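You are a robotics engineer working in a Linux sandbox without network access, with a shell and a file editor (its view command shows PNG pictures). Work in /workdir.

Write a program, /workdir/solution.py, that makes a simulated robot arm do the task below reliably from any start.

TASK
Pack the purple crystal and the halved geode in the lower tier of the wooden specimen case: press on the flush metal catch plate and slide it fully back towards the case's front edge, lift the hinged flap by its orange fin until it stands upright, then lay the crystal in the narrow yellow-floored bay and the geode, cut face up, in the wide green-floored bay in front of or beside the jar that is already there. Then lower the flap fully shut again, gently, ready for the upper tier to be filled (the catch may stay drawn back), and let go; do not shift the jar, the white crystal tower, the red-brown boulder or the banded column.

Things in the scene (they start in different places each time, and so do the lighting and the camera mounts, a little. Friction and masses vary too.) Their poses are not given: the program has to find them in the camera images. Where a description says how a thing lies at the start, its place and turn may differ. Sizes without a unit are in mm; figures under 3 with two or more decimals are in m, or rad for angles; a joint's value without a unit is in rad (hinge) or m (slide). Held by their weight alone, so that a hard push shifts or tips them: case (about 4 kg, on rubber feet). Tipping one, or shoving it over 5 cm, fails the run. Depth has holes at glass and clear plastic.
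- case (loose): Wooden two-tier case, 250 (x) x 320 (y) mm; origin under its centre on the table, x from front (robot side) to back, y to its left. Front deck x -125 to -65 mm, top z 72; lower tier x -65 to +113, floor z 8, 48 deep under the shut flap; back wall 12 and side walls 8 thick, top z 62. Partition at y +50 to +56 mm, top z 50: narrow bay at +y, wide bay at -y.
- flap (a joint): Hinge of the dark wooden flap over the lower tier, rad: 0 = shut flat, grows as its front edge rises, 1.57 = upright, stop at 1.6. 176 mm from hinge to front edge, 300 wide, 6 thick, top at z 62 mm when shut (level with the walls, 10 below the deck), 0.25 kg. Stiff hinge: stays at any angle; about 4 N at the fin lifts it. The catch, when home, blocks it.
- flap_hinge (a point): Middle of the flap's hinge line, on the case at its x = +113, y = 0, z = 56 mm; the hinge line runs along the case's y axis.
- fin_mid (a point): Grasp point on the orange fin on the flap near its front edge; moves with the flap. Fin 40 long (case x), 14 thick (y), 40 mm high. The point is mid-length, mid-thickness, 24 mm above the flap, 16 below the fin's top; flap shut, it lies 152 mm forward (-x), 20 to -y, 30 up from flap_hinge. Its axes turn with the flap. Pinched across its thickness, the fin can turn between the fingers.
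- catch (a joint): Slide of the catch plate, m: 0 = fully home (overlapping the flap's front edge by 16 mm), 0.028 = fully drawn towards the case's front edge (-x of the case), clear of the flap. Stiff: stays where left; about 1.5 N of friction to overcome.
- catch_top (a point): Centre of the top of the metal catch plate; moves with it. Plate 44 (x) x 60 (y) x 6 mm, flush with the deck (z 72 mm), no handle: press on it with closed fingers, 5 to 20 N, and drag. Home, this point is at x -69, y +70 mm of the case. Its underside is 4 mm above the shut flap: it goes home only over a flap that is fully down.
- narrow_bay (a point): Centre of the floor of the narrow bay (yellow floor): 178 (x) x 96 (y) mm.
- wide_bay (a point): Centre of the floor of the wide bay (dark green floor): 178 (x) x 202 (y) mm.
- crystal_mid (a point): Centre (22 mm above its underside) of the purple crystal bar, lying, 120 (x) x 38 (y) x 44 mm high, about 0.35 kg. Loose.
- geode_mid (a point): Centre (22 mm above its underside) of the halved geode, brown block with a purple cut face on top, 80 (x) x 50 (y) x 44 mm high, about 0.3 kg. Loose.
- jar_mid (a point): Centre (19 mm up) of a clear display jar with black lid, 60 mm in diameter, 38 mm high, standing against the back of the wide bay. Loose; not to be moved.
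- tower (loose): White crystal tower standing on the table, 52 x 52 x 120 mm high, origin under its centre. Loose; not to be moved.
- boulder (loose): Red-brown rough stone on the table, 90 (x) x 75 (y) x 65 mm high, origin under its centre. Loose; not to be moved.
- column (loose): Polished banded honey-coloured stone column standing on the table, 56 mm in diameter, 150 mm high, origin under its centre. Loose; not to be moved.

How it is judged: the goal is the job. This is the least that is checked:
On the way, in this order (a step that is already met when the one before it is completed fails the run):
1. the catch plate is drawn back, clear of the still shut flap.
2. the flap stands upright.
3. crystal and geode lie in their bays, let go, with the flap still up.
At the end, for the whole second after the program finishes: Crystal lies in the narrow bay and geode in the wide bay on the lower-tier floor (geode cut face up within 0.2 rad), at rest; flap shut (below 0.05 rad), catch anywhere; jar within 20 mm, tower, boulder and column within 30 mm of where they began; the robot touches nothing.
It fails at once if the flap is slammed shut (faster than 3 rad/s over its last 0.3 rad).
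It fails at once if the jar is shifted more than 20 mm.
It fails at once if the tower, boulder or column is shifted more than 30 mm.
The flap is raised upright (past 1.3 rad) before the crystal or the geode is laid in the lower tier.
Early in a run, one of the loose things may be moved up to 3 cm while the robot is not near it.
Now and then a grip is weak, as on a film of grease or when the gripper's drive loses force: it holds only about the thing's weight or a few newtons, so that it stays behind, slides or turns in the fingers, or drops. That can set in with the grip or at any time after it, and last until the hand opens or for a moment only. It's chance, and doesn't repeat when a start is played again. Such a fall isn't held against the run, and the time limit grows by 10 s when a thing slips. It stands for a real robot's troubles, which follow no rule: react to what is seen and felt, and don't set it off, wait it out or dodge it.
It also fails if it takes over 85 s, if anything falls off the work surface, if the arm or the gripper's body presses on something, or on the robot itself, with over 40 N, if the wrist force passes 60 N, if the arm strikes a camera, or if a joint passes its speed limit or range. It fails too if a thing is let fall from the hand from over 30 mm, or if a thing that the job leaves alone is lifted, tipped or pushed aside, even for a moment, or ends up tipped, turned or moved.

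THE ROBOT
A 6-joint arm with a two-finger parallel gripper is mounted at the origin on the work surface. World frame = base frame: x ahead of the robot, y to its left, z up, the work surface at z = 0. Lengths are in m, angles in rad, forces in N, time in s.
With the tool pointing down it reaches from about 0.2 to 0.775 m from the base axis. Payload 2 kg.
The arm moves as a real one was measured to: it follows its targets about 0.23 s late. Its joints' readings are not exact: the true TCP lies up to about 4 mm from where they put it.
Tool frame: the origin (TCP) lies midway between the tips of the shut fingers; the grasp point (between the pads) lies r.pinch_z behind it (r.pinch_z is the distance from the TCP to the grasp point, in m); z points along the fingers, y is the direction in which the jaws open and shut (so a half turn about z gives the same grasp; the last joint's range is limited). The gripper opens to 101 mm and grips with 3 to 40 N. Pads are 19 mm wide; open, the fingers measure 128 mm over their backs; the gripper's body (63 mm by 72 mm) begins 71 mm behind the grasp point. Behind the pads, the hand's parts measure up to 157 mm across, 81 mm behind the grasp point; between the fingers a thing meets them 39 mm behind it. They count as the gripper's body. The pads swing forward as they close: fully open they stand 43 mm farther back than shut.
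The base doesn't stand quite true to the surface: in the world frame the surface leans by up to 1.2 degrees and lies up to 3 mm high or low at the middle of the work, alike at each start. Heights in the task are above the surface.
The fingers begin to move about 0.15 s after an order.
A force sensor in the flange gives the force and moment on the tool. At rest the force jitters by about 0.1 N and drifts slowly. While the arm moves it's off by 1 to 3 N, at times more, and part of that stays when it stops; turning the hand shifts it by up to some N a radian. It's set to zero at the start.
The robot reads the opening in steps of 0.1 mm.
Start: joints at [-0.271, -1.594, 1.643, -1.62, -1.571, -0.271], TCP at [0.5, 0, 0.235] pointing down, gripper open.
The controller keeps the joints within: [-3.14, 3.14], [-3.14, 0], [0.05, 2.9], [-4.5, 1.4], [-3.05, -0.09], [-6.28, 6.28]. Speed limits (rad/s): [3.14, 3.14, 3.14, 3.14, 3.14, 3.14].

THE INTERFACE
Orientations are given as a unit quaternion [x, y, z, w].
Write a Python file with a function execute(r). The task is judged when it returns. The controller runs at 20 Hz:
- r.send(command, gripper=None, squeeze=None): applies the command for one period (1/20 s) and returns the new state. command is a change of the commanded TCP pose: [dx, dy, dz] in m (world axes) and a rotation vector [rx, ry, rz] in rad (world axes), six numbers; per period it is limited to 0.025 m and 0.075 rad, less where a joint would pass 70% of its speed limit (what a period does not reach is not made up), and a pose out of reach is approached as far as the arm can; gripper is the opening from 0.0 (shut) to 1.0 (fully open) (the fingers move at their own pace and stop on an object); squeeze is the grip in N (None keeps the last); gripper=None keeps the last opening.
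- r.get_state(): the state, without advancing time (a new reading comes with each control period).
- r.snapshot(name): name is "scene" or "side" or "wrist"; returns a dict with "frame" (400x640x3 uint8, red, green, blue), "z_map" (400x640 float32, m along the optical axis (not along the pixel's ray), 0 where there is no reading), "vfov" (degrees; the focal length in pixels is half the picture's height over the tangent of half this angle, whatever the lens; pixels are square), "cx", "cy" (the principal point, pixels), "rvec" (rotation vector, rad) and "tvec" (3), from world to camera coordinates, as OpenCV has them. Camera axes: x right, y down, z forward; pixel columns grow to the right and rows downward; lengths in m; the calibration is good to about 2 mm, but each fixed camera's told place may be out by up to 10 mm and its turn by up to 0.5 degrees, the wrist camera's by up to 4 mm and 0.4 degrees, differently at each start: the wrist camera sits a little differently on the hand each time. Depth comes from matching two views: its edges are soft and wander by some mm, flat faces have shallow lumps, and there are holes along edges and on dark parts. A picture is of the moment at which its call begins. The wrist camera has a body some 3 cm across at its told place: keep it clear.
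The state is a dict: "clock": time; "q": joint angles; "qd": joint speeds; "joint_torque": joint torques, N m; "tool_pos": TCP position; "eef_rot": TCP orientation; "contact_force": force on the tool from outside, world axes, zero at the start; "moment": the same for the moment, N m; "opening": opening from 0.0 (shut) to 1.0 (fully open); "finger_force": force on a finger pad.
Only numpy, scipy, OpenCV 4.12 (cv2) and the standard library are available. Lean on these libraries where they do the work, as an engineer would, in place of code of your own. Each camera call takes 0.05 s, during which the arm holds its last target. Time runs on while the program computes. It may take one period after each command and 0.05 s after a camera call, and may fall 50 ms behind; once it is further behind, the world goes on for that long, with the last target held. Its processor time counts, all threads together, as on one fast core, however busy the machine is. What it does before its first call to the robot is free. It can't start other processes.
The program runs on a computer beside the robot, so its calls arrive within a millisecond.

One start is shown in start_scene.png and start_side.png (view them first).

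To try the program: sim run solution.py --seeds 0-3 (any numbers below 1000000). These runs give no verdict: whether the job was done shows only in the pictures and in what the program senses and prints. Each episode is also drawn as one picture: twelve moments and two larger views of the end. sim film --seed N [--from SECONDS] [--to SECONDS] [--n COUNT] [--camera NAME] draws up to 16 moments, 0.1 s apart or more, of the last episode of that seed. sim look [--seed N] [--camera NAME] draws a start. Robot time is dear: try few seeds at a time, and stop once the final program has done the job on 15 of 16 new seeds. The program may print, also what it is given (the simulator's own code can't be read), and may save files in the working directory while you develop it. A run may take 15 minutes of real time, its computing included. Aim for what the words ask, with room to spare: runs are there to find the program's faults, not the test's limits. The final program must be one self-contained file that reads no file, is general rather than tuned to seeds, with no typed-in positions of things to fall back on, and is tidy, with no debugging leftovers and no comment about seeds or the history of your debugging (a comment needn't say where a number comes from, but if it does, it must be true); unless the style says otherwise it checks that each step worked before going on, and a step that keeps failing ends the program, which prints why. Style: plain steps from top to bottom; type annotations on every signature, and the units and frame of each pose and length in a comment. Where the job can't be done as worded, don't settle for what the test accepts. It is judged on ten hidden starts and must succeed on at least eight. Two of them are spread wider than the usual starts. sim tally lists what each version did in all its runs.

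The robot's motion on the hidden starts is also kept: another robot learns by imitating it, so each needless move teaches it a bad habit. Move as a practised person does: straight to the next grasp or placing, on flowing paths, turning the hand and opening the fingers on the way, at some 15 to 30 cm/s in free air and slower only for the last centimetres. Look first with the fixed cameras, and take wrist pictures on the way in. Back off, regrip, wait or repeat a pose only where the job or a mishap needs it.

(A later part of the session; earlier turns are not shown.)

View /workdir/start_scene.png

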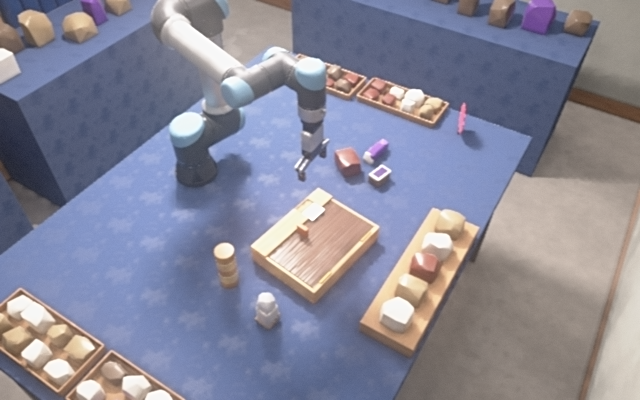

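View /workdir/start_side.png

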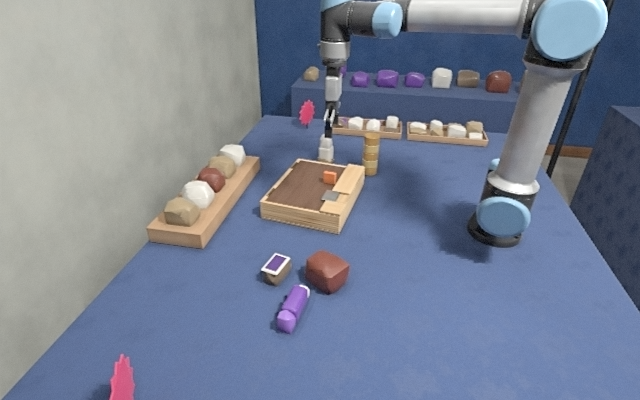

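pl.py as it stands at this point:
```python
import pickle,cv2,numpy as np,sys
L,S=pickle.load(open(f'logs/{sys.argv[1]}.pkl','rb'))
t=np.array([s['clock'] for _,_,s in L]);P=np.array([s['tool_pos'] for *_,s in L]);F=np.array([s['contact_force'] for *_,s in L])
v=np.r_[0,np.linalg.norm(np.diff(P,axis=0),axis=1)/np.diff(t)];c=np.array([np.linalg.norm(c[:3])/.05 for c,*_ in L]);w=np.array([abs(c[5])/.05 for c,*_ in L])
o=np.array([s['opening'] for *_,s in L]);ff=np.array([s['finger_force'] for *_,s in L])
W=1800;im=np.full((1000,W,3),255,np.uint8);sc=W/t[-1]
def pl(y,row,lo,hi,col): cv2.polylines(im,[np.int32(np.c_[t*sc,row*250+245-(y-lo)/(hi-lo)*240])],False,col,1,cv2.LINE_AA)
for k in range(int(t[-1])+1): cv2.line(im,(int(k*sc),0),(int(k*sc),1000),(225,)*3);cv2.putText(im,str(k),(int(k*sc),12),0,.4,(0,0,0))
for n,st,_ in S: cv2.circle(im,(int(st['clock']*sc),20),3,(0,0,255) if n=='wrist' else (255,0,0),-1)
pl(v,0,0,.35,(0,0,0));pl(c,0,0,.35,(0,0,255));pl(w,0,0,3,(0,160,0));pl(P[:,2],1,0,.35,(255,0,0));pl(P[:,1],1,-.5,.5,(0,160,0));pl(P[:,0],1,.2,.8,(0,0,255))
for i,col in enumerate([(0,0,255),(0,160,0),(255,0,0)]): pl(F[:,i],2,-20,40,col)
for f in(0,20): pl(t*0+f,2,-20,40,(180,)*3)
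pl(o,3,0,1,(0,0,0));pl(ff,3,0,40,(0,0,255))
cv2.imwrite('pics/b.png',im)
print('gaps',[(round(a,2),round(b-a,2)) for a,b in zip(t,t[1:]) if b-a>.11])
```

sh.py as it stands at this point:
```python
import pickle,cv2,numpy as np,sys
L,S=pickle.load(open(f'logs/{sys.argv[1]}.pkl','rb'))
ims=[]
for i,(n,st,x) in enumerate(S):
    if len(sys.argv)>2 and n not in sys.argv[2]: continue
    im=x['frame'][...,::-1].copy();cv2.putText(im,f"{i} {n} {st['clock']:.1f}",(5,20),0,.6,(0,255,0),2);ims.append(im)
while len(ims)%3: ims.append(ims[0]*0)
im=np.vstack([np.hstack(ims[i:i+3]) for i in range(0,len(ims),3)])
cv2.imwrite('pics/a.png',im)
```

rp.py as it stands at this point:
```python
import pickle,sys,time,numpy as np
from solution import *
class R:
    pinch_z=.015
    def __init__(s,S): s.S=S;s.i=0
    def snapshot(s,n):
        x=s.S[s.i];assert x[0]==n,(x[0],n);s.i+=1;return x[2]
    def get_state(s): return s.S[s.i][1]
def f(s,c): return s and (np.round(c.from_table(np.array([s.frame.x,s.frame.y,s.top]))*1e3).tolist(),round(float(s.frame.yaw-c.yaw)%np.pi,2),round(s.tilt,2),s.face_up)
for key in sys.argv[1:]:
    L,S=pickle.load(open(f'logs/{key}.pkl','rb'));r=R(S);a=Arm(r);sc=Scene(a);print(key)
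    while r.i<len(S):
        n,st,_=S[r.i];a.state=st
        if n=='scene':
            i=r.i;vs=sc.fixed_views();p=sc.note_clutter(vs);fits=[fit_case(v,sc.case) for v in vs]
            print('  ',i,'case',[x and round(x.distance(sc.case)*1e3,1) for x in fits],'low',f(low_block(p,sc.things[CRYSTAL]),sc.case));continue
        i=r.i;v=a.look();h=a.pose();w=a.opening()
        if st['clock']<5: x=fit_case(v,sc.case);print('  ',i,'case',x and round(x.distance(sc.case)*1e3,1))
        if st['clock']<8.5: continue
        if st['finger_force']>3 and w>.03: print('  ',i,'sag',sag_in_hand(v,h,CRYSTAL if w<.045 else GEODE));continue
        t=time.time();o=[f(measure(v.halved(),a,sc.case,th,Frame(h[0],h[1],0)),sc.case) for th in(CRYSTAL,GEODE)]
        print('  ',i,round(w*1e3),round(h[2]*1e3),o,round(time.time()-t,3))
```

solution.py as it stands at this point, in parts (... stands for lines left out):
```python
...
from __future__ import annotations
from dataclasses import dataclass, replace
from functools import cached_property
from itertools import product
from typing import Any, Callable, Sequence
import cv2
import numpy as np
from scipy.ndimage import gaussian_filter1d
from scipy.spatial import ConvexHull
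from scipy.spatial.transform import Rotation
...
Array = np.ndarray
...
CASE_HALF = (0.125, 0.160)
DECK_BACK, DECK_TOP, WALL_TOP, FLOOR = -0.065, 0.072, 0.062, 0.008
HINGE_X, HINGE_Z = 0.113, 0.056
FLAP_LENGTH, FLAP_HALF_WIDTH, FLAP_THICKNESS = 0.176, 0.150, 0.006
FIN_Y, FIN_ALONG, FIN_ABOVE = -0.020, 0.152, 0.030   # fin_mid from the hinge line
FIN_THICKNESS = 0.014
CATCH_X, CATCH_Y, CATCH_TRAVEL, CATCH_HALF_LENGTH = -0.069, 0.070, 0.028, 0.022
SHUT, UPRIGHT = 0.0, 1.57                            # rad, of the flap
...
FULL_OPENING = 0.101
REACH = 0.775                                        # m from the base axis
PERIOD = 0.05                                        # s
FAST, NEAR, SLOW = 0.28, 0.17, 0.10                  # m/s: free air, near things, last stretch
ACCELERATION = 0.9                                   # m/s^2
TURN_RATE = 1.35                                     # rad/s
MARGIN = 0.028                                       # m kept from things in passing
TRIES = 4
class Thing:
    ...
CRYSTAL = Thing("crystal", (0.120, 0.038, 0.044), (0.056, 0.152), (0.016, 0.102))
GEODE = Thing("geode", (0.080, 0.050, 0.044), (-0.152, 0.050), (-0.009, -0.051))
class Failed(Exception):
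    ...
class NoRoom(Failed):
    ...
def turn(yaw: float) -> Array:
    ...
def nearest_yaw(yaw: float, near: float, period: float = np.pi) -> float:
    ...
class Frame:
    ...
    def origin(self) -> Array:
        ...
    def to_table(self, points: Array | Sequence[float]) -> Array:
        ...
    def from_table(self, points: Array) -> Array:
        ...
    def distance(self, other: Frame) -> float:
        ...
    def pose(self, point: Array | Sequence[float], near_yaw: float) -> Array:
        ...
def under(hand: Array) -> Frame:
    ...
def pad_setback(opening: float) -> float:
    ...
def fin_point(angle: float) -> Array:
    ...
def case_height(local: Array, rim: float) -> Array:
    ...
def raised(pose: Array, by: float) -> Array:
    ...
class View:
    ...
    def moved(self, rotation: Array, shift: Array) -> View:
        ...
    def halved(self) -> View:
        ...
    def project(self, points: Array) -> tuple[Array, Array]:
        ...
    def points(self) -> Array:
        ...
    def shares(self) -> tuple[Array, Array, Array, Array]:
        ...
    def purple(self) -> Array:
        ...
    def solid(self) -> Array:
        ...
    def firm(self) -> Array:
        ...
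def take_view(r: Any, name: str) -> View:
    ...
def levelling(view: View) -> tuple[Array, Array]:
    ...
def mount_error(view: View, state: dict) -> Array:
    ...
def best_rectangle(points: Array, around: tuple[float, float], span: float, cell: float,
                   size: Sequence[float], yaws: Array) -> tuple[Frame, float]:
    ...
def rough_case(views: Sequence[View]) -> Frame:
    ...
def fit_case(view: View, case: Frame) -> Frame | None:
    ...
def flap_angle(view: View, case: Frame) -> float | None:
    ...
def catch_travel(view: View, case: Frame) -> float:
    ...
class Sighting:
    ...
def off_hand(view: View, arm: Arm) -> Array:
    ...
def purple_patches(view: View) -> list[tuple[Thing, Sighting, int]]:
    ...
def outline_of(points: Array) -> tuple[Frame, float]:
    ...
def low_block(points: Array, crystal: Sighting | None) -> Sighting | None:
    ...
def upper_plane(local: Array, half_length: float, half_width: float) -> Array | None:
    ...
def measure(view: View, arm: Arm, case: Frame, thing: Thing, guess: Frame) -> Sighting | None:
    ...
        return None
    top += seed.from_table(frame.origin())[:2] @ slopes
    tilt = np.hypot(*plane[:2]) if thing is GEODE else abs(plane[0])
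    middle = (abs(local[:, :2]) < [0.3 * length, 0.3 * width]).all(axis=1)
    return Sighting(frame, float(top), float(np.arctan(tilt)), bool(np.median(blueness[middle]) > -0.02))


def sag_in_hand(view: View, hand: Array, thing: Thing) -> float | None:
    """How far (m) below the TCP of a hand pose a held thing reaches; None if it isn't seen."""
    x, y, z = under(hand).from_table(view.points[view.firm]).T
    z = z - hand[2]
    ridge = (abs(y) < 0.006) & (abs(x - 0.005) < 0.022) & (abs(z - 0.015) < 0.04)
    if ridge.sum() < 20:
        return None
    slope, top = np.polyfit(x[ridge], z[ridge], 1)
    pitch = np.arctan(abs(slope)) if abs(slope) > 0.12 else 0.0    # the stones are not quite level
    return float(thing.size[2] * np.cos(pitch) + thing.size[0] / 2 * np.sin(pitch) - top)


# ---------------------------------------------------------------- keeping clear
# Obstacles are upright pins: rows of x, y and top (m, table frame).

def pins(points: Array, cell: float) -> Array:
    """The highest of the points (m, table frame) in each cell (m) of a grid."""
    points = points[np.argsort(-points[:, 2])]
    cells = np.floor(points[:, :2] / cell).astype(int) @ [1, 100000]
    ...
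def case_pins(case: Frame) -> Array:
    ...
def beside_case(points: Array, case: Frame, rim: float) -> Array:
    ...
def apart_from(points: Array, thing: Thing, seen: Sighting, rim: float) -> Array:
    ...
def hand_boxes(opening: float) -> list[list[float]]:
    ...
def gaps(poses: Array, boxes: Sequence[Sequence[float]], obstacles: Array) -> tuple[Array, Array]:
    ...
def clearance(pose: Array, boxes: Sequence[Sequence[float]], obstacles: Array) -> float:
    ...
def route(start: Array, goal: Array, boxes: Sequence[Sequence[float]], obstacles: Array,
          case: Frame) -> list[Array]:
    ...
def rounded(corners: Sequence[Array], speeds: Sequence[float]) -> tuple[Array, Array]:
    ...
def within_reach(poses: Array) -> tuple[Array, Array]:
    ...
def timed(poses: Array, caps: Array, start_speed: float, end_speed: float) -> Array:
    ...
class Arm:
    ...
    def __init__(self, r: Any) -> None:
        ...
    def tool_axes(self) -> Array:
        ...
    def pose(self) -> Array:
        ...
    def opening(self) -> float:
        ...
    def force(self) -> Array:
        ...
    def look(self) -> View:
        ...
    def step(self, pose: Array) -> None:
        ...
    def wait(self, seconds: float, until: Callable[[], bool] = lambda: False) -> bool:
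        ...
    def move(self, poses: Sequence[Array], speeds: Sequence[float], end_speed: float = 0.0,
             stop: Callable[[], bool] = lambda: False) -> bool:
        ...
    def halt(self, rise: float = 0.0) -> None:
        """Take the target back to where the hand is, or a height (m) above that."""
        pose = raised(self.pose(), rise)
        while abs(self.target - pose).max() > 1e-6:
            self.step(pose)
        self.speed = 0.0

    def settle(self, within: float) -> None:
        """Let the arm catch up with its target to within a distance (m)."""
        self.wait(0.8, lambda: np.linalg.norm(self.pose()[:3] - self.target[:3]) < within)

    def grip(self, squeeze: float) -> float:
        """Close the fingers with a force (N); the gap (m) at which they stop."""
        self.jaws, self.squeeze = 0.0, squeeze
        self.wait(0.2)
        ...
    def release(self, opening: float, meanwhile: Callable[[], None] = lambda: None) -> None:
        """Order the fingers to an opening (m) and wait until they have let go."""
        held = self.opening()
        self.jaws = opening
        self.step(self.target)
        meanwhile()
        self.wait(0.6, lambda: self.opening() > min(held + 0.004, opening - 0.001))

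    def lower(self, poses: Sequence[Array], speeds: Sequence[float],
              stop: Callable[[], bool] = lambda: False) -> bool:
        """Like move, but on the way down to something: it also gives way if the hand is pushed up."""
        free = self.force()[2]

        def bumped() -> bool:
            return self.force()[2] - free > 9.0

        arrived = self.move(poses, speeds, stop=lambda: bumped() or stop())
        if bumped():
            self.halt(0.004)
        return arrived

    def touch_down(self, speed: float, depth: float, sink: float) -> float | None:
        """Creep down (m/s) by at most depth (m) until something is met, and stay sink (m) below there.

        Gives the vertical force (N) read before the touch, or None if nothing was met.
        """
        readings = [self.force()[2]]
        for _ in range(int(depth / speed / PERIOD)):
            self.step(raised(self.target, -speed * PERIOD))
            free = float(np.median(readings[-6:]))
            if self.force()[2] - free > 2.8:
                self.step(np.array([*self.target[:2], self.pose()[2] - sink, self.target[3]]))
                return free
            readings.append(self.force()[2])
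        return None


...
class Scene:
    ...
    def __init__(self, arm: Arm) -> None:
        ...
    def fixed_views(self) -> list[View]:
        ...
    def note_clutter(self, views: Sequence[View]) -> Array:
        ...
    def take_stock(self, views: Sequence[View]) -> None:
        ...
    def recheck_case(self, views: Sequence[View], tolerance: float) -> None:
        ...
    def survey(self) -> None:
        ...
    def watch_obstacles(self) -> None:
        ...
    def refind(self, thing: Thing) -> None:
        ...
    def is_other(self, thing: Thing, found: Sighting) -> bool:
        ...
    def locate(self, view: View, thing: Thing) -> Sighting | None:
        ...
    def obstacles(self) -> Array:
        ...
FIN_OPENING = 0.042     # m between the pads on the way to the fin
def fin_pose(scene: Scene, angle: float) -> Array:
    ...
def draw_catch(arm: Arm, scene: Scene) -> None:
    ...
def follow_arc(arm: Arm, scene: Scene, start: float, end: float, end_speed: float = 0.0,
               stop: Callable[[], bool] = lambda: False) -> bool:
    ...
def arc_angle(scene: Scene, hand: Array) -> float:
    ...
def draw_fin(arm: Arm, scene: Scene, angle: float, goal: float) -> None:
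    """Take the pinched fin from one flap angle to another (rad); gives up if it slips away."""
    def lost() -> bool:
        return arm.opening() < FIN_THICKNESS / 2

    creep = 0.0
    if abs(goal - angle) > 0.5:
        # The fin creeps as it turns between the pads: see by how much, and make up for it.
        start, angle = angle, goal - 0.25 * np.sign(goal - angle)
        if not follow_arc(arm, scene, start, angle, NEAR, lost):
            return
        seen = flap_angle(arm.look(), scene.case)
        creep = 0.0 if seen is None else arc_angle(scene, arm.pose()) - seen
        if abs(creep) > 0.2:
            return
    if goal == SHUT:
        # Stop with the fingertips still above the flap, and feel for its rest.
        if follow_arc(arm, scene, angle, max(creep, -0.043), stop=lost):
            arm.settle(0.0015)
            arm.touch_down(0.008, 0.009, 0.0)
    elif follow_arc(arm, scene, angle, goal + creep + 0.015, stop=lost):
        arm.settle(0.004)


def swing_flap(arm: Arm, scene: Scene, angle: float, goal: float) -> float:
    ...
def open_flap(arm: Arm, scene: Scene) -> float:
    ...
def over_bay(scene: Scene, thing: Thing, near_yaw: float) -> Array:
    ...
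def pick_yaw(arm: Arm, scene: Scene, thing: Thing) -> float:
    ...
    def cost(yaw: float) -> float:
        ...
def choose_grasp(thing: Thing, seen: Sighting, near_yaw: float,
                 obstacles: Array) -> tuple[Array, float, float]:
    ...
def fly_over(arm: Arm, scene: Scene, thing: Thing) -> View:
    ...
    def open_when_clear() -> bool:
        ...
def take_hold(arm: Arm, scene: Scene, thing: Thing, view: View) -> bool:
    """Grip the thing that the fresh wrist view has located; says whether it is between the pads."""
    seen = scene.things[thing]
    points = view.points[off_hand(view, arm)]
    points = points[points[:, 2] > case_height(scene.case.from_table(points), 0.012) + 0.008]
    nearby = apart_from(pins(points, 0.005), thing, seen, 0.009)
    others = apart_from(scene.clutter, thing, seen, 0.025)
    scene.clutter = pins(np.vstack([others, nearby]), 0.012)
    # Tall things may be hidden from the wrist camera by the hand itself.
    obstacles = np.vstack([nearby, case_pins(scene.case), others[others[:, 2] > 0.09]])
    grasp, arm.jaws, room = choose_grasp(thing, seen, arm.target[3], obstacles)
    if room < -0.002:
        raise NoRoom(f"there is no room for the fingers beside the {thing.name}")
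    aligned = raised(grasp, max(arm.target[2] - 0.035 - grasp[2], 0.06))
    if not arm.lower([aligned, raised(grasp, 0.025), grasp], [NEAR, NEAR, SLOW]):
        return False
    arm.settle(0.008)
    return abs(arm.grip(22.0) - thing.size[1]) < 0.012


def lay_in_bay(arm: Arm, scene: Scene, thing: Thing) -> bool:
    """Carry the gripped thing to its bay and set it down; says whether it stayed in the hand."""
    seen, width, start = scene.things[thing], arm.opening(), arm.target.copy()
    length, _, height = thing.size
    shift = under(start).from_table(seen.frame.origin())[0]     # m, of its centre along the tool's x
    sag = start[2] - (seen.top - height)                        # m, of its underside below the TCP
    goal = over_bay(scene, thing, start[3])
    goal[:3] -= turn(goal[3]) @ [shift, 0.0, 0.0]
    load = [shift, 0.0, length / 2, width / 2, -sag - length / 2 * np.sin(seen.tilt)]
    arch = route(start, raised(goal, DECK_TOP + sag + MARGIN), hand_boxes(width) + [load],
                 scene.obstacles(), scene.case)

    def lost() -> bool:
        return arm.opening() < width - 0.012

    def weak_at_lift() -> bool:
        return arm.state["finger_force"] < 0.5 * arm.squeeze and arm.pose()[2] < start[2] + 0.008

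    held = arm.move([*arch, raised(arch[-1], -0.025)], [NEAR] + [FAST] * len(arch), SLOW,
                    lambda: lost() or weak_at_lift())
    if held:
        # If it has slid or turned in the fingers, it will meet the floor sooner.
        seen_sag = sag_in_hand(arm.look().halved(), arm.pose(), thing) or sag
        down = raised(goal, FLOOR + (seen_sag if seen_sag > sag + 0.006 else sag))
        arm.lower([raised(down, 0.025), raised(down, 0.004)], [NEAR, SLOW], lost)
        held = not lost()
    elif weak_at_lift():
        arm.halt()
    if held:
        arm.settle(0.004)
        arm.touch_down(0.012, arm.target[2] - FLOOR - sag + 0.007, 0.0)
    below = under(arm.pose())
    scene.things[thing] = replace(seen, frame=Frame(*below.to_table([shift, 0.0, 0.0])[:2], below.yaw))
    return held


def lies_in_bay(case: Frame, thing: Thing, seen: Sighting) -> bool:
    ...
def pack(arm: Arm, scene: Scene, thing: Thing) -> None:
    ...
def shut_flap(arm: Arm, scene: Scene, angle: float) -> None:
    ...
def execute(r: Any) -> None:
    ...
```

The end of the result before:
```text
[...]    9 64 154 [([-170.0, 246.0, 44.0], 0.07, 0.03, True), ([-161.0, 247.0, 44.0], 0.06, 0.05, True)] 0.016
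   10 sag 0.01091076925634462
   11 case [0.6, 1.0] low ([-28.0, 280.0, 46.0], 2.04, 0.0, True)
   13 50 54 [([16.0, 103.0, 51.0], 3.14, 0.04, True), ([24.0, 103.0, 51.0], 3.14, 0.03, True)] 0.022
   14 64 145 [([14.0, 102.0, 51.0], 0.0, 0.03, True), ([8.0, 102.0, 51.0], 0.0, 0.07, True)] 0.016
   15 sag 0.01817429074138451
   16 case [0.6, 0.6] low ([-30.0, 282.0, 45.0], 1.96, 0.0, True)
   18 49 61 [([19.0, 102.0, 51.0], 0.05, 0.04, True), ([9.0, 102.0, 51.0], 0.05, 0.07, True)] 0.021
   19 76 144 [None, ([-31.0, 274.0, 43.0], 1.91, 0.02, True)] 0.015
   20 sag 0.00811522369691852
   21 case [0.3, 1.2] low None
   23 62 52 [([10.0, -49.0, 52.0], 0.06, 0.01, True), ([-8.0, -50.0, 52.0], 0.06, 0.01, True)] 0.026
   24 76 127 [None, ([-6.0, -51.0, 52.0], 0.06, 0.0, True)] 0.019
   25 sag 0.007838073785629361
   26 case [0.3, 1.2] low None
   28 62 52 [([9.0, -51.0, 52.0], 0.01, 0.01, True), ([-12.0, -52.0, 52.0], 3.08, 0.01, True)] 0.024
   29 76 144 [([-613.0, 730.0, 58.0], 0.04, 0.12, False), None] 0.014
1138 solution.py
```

```bash
cd /workdir; cat > inj.py <<'E'

_send=_Log.send
_st={'n':0,'left':0,'done':set(),'was':False}
def _inj(s,c,gripper=None,squeeze=None):
    st=s.r.get_state();p=st['tool_pos'];w=st['opening']*101;held=st['finger_force']>8 and gripper==0
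    def fire(k,n):
        if k not in _st['done']: _st['done'].add(k);_st['left']=n;print('INJECT',k,round(st['clock'],2),p.round(3))
    if held and 10<w<20 and .12<p[2]<.14 and c[2]>0: fire('finup',8)
    if held and 10<w<20 and .16<p[2]<.18 and c[2]<0 and st['clock']>20: fire('findown',5)
    if held and 33<w<43 and p[2]>.09 and abs(p[1]-_cy[0])<_CR: fire('crystal',3)
    if held and 46<w<55 and p[2]>.09 and abs(p[1]-_cy[0])<_GE: fire('geode',3)
    if _st['left']>0: _st['left']-=1;gripper=(w+4)/101 if _st['left'] and not _st['was'] else _st['was'] or gripper;_st['was']=gripper if _st['left'] else False
    return _send(s,c,gripper,squeeze)
_Log.send=_inj
_cy=[0];_si=Scene.__init__
def _i(s,a): _si(s,a);_cy[0]=s.case.y
Scene.__init__=_i
_CR,_GE=0.15,0.2
E
cat solution.py log.py inj.py > devi.py; sim run devi.py --seeds 9-10 | sed 's/np.float[0-9]*//g'
```

```text
seed 9: ran (34.45 s)
  peaks (forces smoothed over 0.04 s; joint_speed as a share of its limit): {'wrist_N': 49.71, 'joint_speed': 0.57}
  printed:
      . touch_down (True, 72.6)
    the catch is drawn back by 29 mm
    INJECT finup 6.25 [0.54  0.043 0.12 ]
    the flap is at 0.51 rad
    the flap is at 1.55 rad
      . measure ('crystal', ([-125.0, -348.0], 2.67, 44, 0.04, True))
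      . choose_grasp (0.064, 0.01)
    INJECT crystal 16.1 [ 0.509 -0.075  0.111]
    the crystal is not held
      . measure ('crystal', ([12.0, -76.0], 1.42, 46, 0.02, True))
      . choose_grasp (0.064, 0.01)
      . touch_down (False, 12.9)
      . measure ('crystal', ([17.0, 103.0], 0.0, 46, 0.02, True))
      . measure ('geode', ([-152.0, 355.0], 2.36, 46, 0.01, True))
      . choose_grasp (0.076, 0.01)
    INJECT geode 28.4 [0.441 0.26  0.102]
      . touch_down (True, 49.3)
      . measure ('geode', None)
    the geode does not lie right
      . measure ('geode', None)
    the geode is not where it was last seen
      . measure ('geode', None)
    the geode is not where it was last seen
      . measure ('geode', None)
    the geode is not where it was last seen
    stopped: the geode does not end up in its bay
    log 47561
seed 10: ran (27.25 s)
  peaks (forces smoothed over 0.04 s; joint_speed as a share of its limit): {'wrist_N': 15.8, 'joint_speed': 0.56}
  printed:
      . touch_down (True, 70.3)
    the catch is drawn back by 29 mm
    INJECT finup 6.35 [ 0.538 -0.023  0.122]
    the flap is at 0.50 rad
    the flap is at 1.55 rad
      . measure ('crystal', ([-164.0, 421.0], 1.44, 42, 0.04, True))
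      . choose_grasp (0.064, 0.01)
    INJECT crystal 16.95 [0.546 0.14  0.113]
    the crystal is not held
      . measure ('crystal', ([8.0, 100.0], 3.06, 51, 0.04, True))
      . measure ('geode', ([3.0, -396.0], 0.99, 45, 0.02, True))
      . choose_grasp (0.076, 0.01)
    INJECT geode 24.15 [ 0.533 -0.196  0.135]
    the geode is not held
      . measure ('geode', ([-23.0, -61.0], 0.63, 58, 0.1, False))
    stopped: the geode has fallen with its cut face turned away, and cannot be righted
    log 49059
seed 9 drawn, picture: /workdir/pics/film_26_9.png
seed 10 drawn, picture: /workdir/pics/film_26_10.png
2 run
```

```bash
cd /workdir; python3 pl.py 47561; python3 - <<'E'
import pickle,cv2,numpy as np
ims=[]
for k,t0 in(('47561',16),('49059',24)):
  L,S=pickle.load(open(f'logs/{k}.pkl','rb'))
  for n,st,x in S:
    if st['clock']>t0 and n!='scene':
      im=x['frame'][...,::-1].copy();cv2.putText(im,f"{k} {st['clock']:.1f}",(5,20),0,.6,(0,255,0),2);ims.append(im)
ims=ims[:10]+ims[-2:]
cv2.imwrite('pics/a.png',np.vstack([np.hstack(ims[i:i+3]) for i in range(0,12,3)]))
L,S=pickle.load(open(f'logs/47561.pkl','rb'))
for c,g,s in L:
  if 28.3<s['clock']<31.3: print(round(s['clock'],2),round(g,2),s['tool_pos'].round(3),round(s['opening']*101,1),round(s['finger_force'],1),s['contact_force'].round(1))
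E
```

View /workdir/pics/a.png

```text
gaps [(np.float64(6.95), np.float64(0.15)), (np.float64(10.55), np.float64(0.15)), (np.float64(17.1), np.float64(0.15)), (np.float64(23.5), np.float64(0.15)), (np.float64(31.05), np.float64(0.15)), (np.float64(32.1), np.float64(0.2)), (np.float64(32.55), np.float64(0.2))]
28.35 0.0 [0.436 0.272 0.101] 49.8 22.6 [-3.5  2.2 -4. ]
28.4 0.0 [0.441 0.26  0.102] 49.8 22.6 [-3.9  2.1 -3.8]
28.45 0.53 [0.447 0.247 0.103] 49.8 22.6 [-4.   1.8 -2.7]
28.5 0.53 [0.452 0.235 0.103] 49.8 22.6 [-4.3  1.1 -3.1]
28.55 0.53 [0.458 0.222 0.104] 49.8 22.6 [-4.7  0.4 -5.3]
28.6 0.0 [0.464 0.21  0.104] 53.5 0.0 [-2.8  1.6 -1.2]
28.65 0.0 [0.469 0.197 0.104] 53.8 1.1 [-2.1 14.6  1.9]
28.7 0.0 [0.475 0.185 0.105] 53.8 0.7 [-3.2  2.5  0.3]
28.75 0.0 [0.481 0.173 0.105] 50.2 19.5 [-3.7  5.9  7.3]
28.8 0.0 [0.486 0.16  0.105] 50.0 20.5 [-4.7  1.7  2.4]
28.85 0.0 [0.492 0.147 0.105] 49.8 21.0 [-7.2  1.6 -2.4]
28.9 0.0 [0.497 0.135 0.105] 49.8 21.3 [-7.3 -1.2 -2. ]
28.95 0.0 [0.503 0.122 0.105] 49.8 21.7 [-5.8  0.3 -3.6]
29.0 0.0 [0.508 0.11  0.105] 49.8 21.7 [-5.1  0.1 -1.2]
29.05 0.0 [0.514 0.097 0.105] 49.8 21.6 [-4.4  1.4 -2.1]
29.1 0.0 [0.519 0.085 0.105] 49.8 21.6 [-3.9  1.2 -1.7]
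29.15 0.0 [0.525 0.072 0.105] 49.7 21.6 [-4.2  0.  -3. ]
29.2 0.0 [0.53  0.061 0.105] 49.7 21.6 [-4.1  1.1 -3.5]
29.25 0.0 [0.535 0.05  0.105] 49.7 21.7 [-4.6 -0.  -2.4]
29.3 0.0 [0.539 0.04  0.104] 49.7 21.8 [-4.2 -1.4 -2.5]
29.35 0.0 [0.542 0.033 0.101] 49.7 21.9 [-5.2 -0.3 -0.9]
29.45 0.0 [0.547 0.022 0.093] 49.7 20.9 [-1.4  1.5  1. ]
29.5 0.0 [0.548 0.019 0.09 ] 49.4 20.3 [0.8 2.3 1.3]
29.55 0.0 [0.55  0.017 0.086] 49.1 20.4 [4.  3.1 3.4]
29.6 0.0 [0.551 0.016 0.081] 49.0 20.7 [10.2  4.6  5.2]
29.65 0.0 [0.552 0.015 0.077] 49.0 21.3 [13.7  7.   5.4]
29.7 0.0 [0.553 0.014 0.072] 48.9 22.3 [17.   7.   3.7]
29.75 0.0 [0.553 0.014 0.068] 48.7 23.2 [19.   8.2  3.7]
29.8 0.0 [0.553 0.013 0.063] 48.6 24.0 [17.3  7.7  0.3]
29.85 0.0 [0.553 0.013 0.059] 48.6 25.1 [10.3  4.7 26.6]
29.9 0.0 [0.554 0.012 0.057] 48.6 27.8 [ 5.3 -2.7 40. ]
29.95 0.0 [0.554 0.011 0.055] 48.6 28.4 [ 4.5 -6.9 42.9]
30.0 0.0 [0.555 0.01  0.054] 48.7 27.7 [ 4.3 -8.3 44.4]
30.05 0.0 [0.555 0.01  0.053] 48.7 27.5 [ 4.1 -6.8 43.5]
30.1 0.0 [0.555 0.01  0.052] 48.7 27.3 [ 4.  -6.6 43.9]
30.15 0.0 [0.555 0.01  0.051] 48.7 26.9 [ 4.7 -6.2 43.2]
30.2 0.0 [0.555 0.01  0.051] 48.7 27.4 [ 5.5 -5.5 44.9]
30.25 0.0 [0.555 0.01  0.051] 48.7 27.1 [ 5.7 -4.5 46. ]
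30.3 0.0 [0.555 0.01  0.051] 48.9 27.0 [ 6.1 -5.8 45.2]
30.35 0.0 [0.555 0.01  0.051] 48.9 27.0 [ 6.  -4.9 45.8]
30.4 0.0 [0.555 0.01  0.051] 48.9 27.0 [ 5.4 -5.7 42.4]
30.45 0.0 [0.555 0.01  0.051] 48.9 27.2 [ 5.8 -5.1 44.7]
30.5 0.0 [0.555 0.01  0.051] 48.9 27.2 [ 5.9 -4.9 44.8]
30.55 0.0 [0.555 0.01  0.051] 48.9 27.2 [ 5.8 -5.1 44.6]
30.6 0.0 [0.555 0.01  0.051] 48.9 27.2 [ 5.8 -5.2 44.8]
30.65 0.0 [0.555 0.01  0.051] 48.9 27.2 [ 5.5 -4.9 44.8]
30.7 0.0 [0.555 0.01  0.051] 48.9 27.2 [ 5.8 -4.9 45.1]
30.75 0.0 [0.555 0.01  0.051] 48.9 26.8 [ 6.3 -4.9 46.5]
30.8 0.0 [0.555 0.01  0.05 ] 48.9 26.5 [ 6.7 -4.5 43.5]
30.85 0.0 [0.555 0.01  0.05 ] 48.9 25.7 [ 7.  -4.7 43. ]
30.9 0.0 [0.556 0.01  0.05 ] 48.9 25.9 [ 8.  -5.6 47.2]
30.95 0.0 [0.556 0.01  0.049] 49.0 26.1 [ 8.4 -4.2 48.4]
31.0 0.0 [0.556 0.01  0.049] 49.0 25.8 [ 7.9 -4.8 49.4]
31.05 0.6 [0.556 0.01  0.049] 49.0 25.8 [ 8.2 -4.1 44.7]
31.2 0.6 [0.552 0.012 0.048] 54.1 0.0 [-5.5  1.1 -0.9]
31.25 0.6 [0.551 0.012 0.048] 60.1 0.0 [-4.3  1.  -0.2]
```

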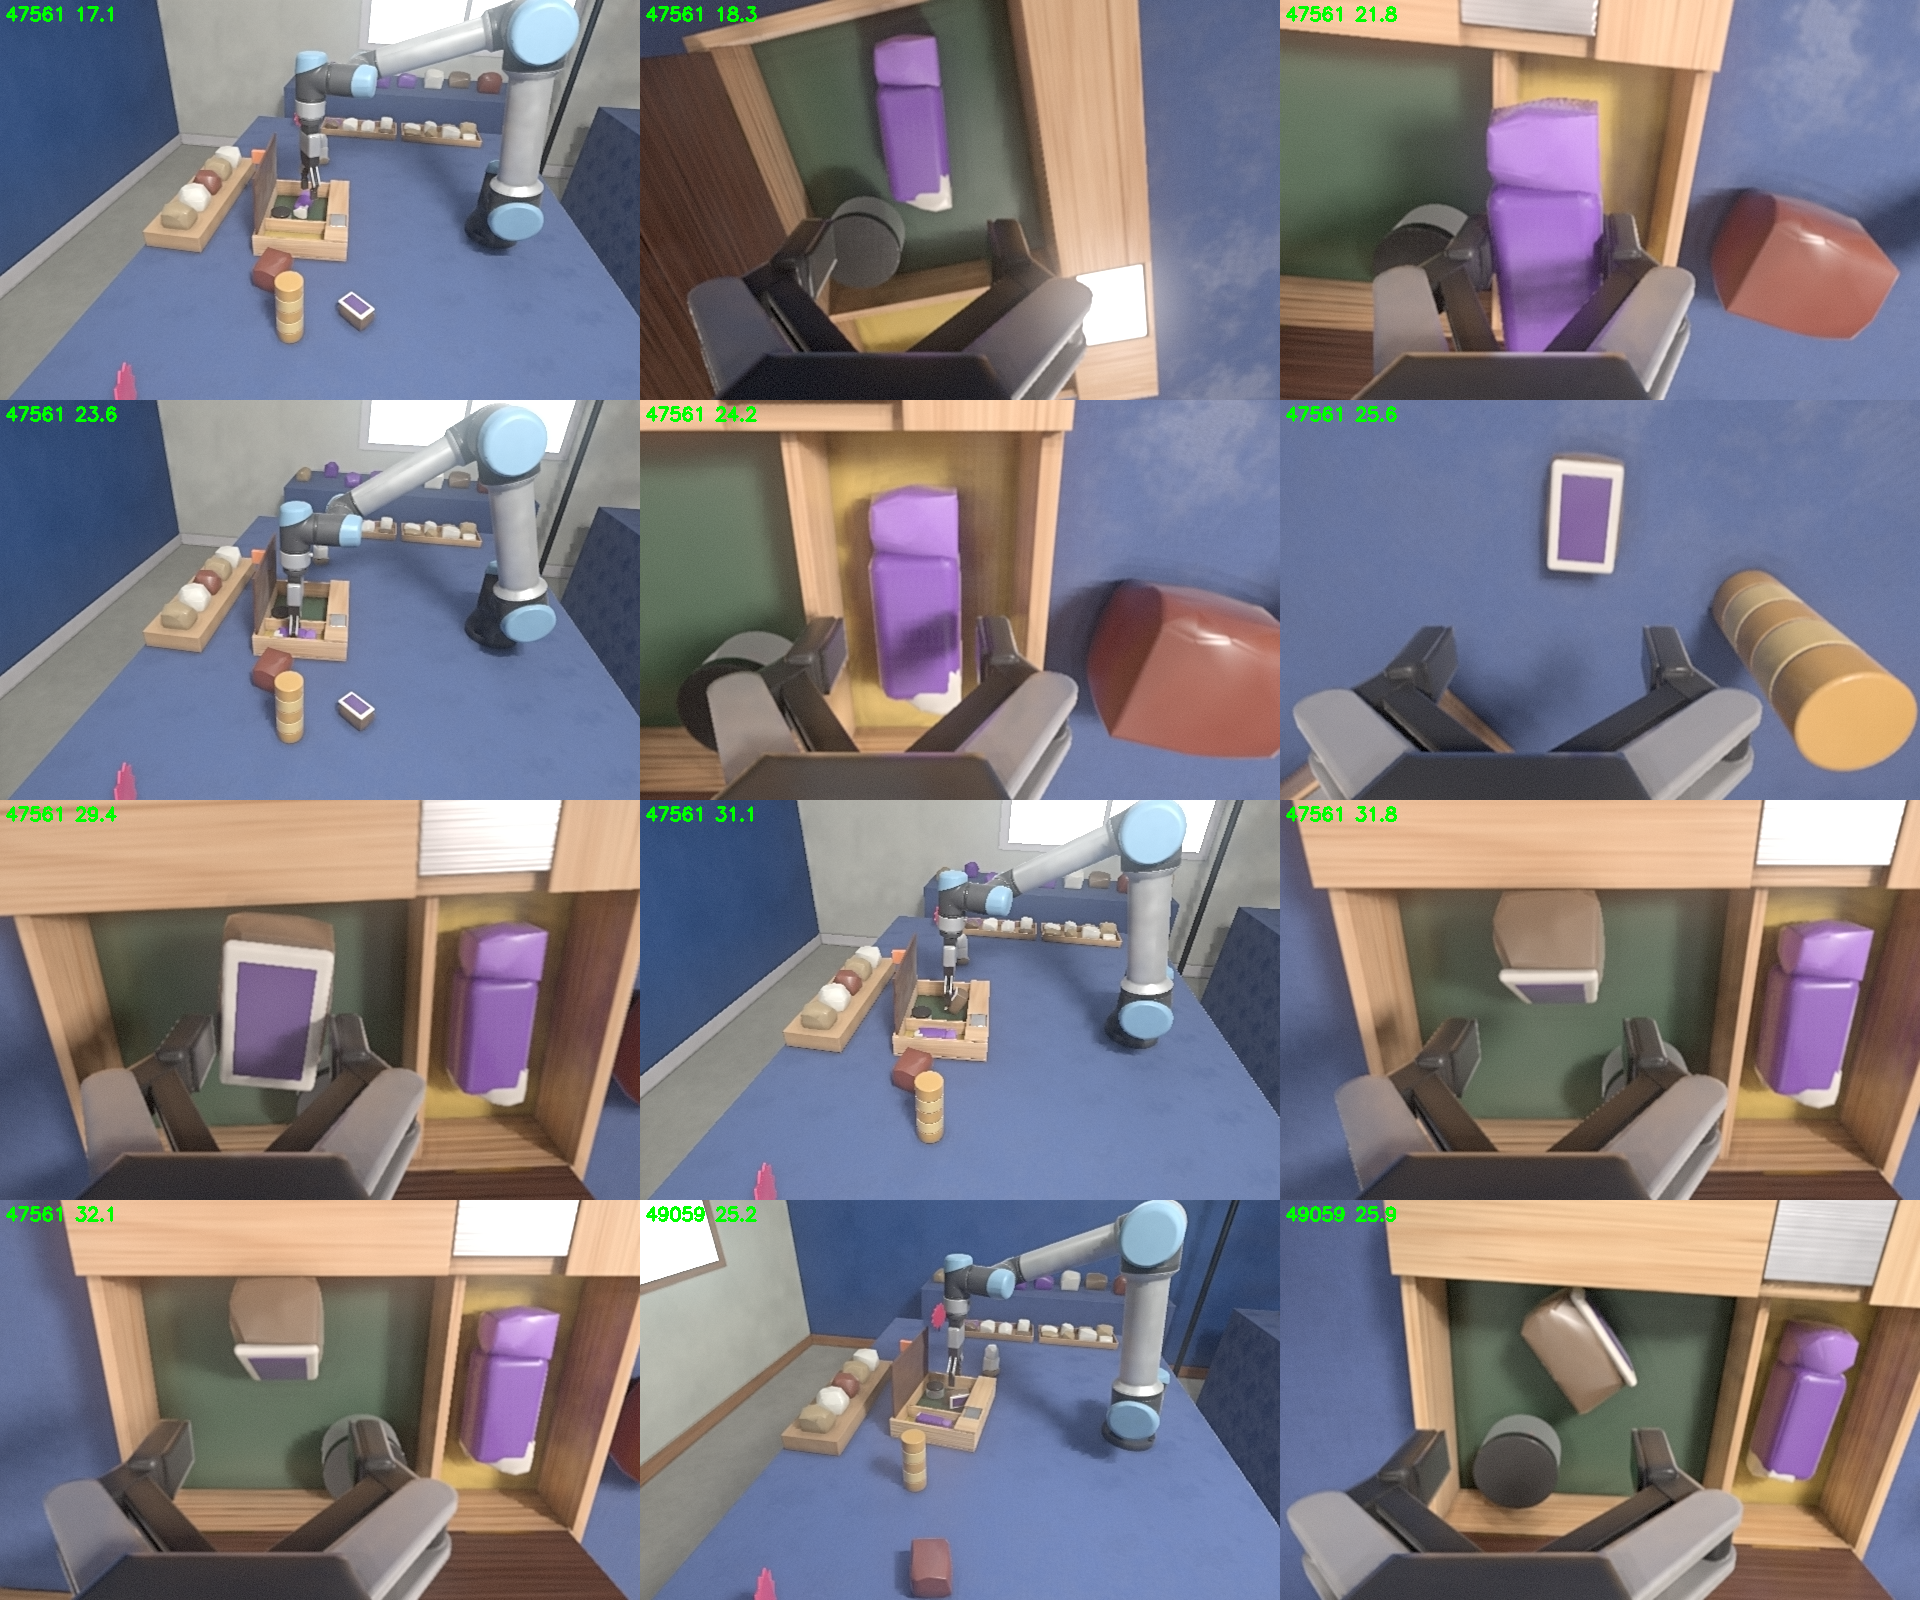

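```bash
cd /workdir; python3 - <<'E'
s=open('solution.py').read()
def rep(a,b):
    global s
    assert s.count(a)==1,(s.count(a),a)
    s=s.replace(a,b)
def cut(a,b,new):
    global s
    i=s.index(a);j=s.index(b,i) if b else len(s);s=s[:i]+new+s[j:]
cut("def sag_in_hand(","# ---------------------------------------------------------------- keeping",'''def seat_in_hand(view: View, hand: Array, thing: Thing) -> tuple[float, float] | None:
    """How a held thing sits, from a wrist view at a hand pose; None if it isn't seen.

    Gives its centre's place along the tool's x axis and its lowest point's depth below the TCP (m).
    """
    length, _, height = thing.size
    x, y, z = under(hand).from_table(view.points[view.firm]).T
    z = z - hand[2]
    ridge = (abs(y) < 0.006) & (abs(x - 0.005) < 0.022) & (abs(z - 0.015) < 0.035)
    if ridge.sum() < 20:
        return None
    slope, top = np.polyfit(x[ridge], z[ridge], 1)
    upper = (abs(y) < 0.012) & (abs(z - top - slope * x) < 0.008) & (x < length)
    if upper.sum() < 20:
        return None
    pitch = np.arctan(slope) if abs(slope) > 0.12 else 0.0      # the stones are not quite level
    middle = np.percentile(x[upper], 99) - (length / 2 - 0.004) * np.cos(pitch)
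    lowest = top + np.tan(pitch) * middle - height * np.cos(pitch) - length / 2 * abs(np.sin(pitch))
    return float(middle + height / 2 * np.sin(pitch)), float(-lowest)


''')
cut("    def lower(","    def touch_down",'''    def lower(self, poses: Sequence[Array], speeds: Sequence[float], within: float,
              stop: Callable[[], bool] = lambda: False) -> bool:
        """Move down and settle to within a distance (m); gives way, and False, if the hand meets something."""
        free = self.force()

        def bumped() -> bool:
            push = self.force() - free
            return push[2] > 9.0 or np.hypot(push[0], push[1]) > 12.0

        if self.move(poses, speeds, stop=lambda: bumped() or stop()):
            self.settle(within, bumped)
        if bumped():
            self.halt(0.004)
            self.settle(0.001)
            return False
        return not stop()

''')
rep('''    def settle(self, within: float) -> None:
        """Let the arm catch up with its target to within a distance (m)."""
        self.wait(0.8, lambda: np.linalg''','''    def settle(self, within: float, stop: Callable[[], bool] = lambda: False) -> None:
        """Let the arm catch up with its target to within a distance (m)."""
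        self.wait(0.8, lambda: stop() or np.linalg''')
rep('''[NEAR, NEAR, SLOW]):
        return False
    arm.settle(0.008)
''','''[NEAR, NEAR, SLOW], 0.008):
        return False
''')
cut("    sag = start[2] - (seen.top","    def lost() -> bool:\n        return arm.opening() < width",'''    support = min(case_height(scene.case.from_table(seen.frame.origin()), 0.0), FLOOR)
    sag = start[2] - max(seen.top - height, support)            # m, of its underside below the TCP
    spot = over_bay(scene, thing, start[3])
    along = np.append(turn(spot[3])[:, 0], 0.0)
    load = [shift, 0.0, length / 2, width / 2, -sag - length / 2 * np.sin(seen.tilt)]
    arch = route(start, raised(spot - shift * along, DECK_TOP + sag + MARGIN), hand_boxes(width) + [load],
                 scene.obstacles(), scene.case)

''')
cut("    held = arm.move([*arch, raised(arch[-1], -0.025)]","    below = under",'''    held = arm.move([*arch, raised(arch[-1], -0.018)], [NEAR] + [FAST] * len(arch), SLOW,
                    lambda: lost() or weak_at_lift())
    if held:
        # If it has slid or turned in the fingers, aim with where it is now.
        seen_shift, seen_sag = seat_in_hand(arm.look().halved(), arm.pose(), thing) or (shift, sag)
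        shift = seen_shift if abs(seen_shift - shift) > 0.007 else shift
        down = raised(spot - shift * along, FLOOR + (seen_sag if seen_sag > sag + 0.009 else sag))
        aligned = raised(down, max(arm.target[2] - down[2] - 0.012, 0.03))
        arm.lower([aligned, raised(down, 0.025), raised(down, 0.004)], [SLOW, NEAR, SLOW], 0.004, lost)
        held = not lost()
    elif weak_at_lift():
        arm.halt()
    if held:
        arm.touch_down(0.012, arm.target[2] - FLOOR - sag + 0.007, 0.0)
''')
open('solution.py','w').write(s)
s=open('rp.py').read().replace("sag_in_hand(v,","seat_in_hand(v.halved(),");open('rp.py','w').write(s)
E
echo "_spy('seat_in_hand',lambda a,o:o and np.round(np.array(o)*1e3,1))" >> log.py
python3 rp.py $(ls logs | cut -d. -f1) | grep -E "sag|^[0-9]" | sed 's/\([0-9]\.[0-9]\{4\}\)[0-9]*/\1/g' | tr '\n' ' '
```

```text
42500    13 sag (-0.0037, 0.0107)    18 sag (0.0004, 0.0079) 44101    13 sag (-0.0183, 0.0109)    18 sag (-0.0022, 0.0082) 44314    10 sag (-0.0032, 0.0098)    15 sag (-0.0009, 0.0068) 45089    10 sag (-0.0055, 0.0103)    15 sag (-0.0003, 0.0076) 45606    10 sag (-0.0021, 0.0109)    15 sag (-0.0043, 0.0181)    20 sag (-0.0020, 0.0080)    25 sag (0.0011, 0.0078) 45618    10 sag (-0.0042, 0.0117)    15 sag (-0.0023, 0.0084) 45697    13 sag (-0.0053, 0.0110)    18 sag (-0.0046, 0.0115)    23 sag (-0.0044, 0.0115) 45804    10 sag (-0.0038, 0.0106)    15 sag (-0.0015, 0.0110)    20 sag (-0.0032, 0.0111)    25 sag (-0.0039, 0.0112) 45899    10 sag (-0.0042, 0.0110)    15 sag (-0.0032, 0.0185)    20 sag (-0.0015, 0.0082) 45917    10 sag (0.0043, 0.0105)    15 sag (-8.2698e-05, 0.0073) 47561    16 sag (0.0003, 0.0110)    21 sag (0.0060, 0.0345) 49059
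```

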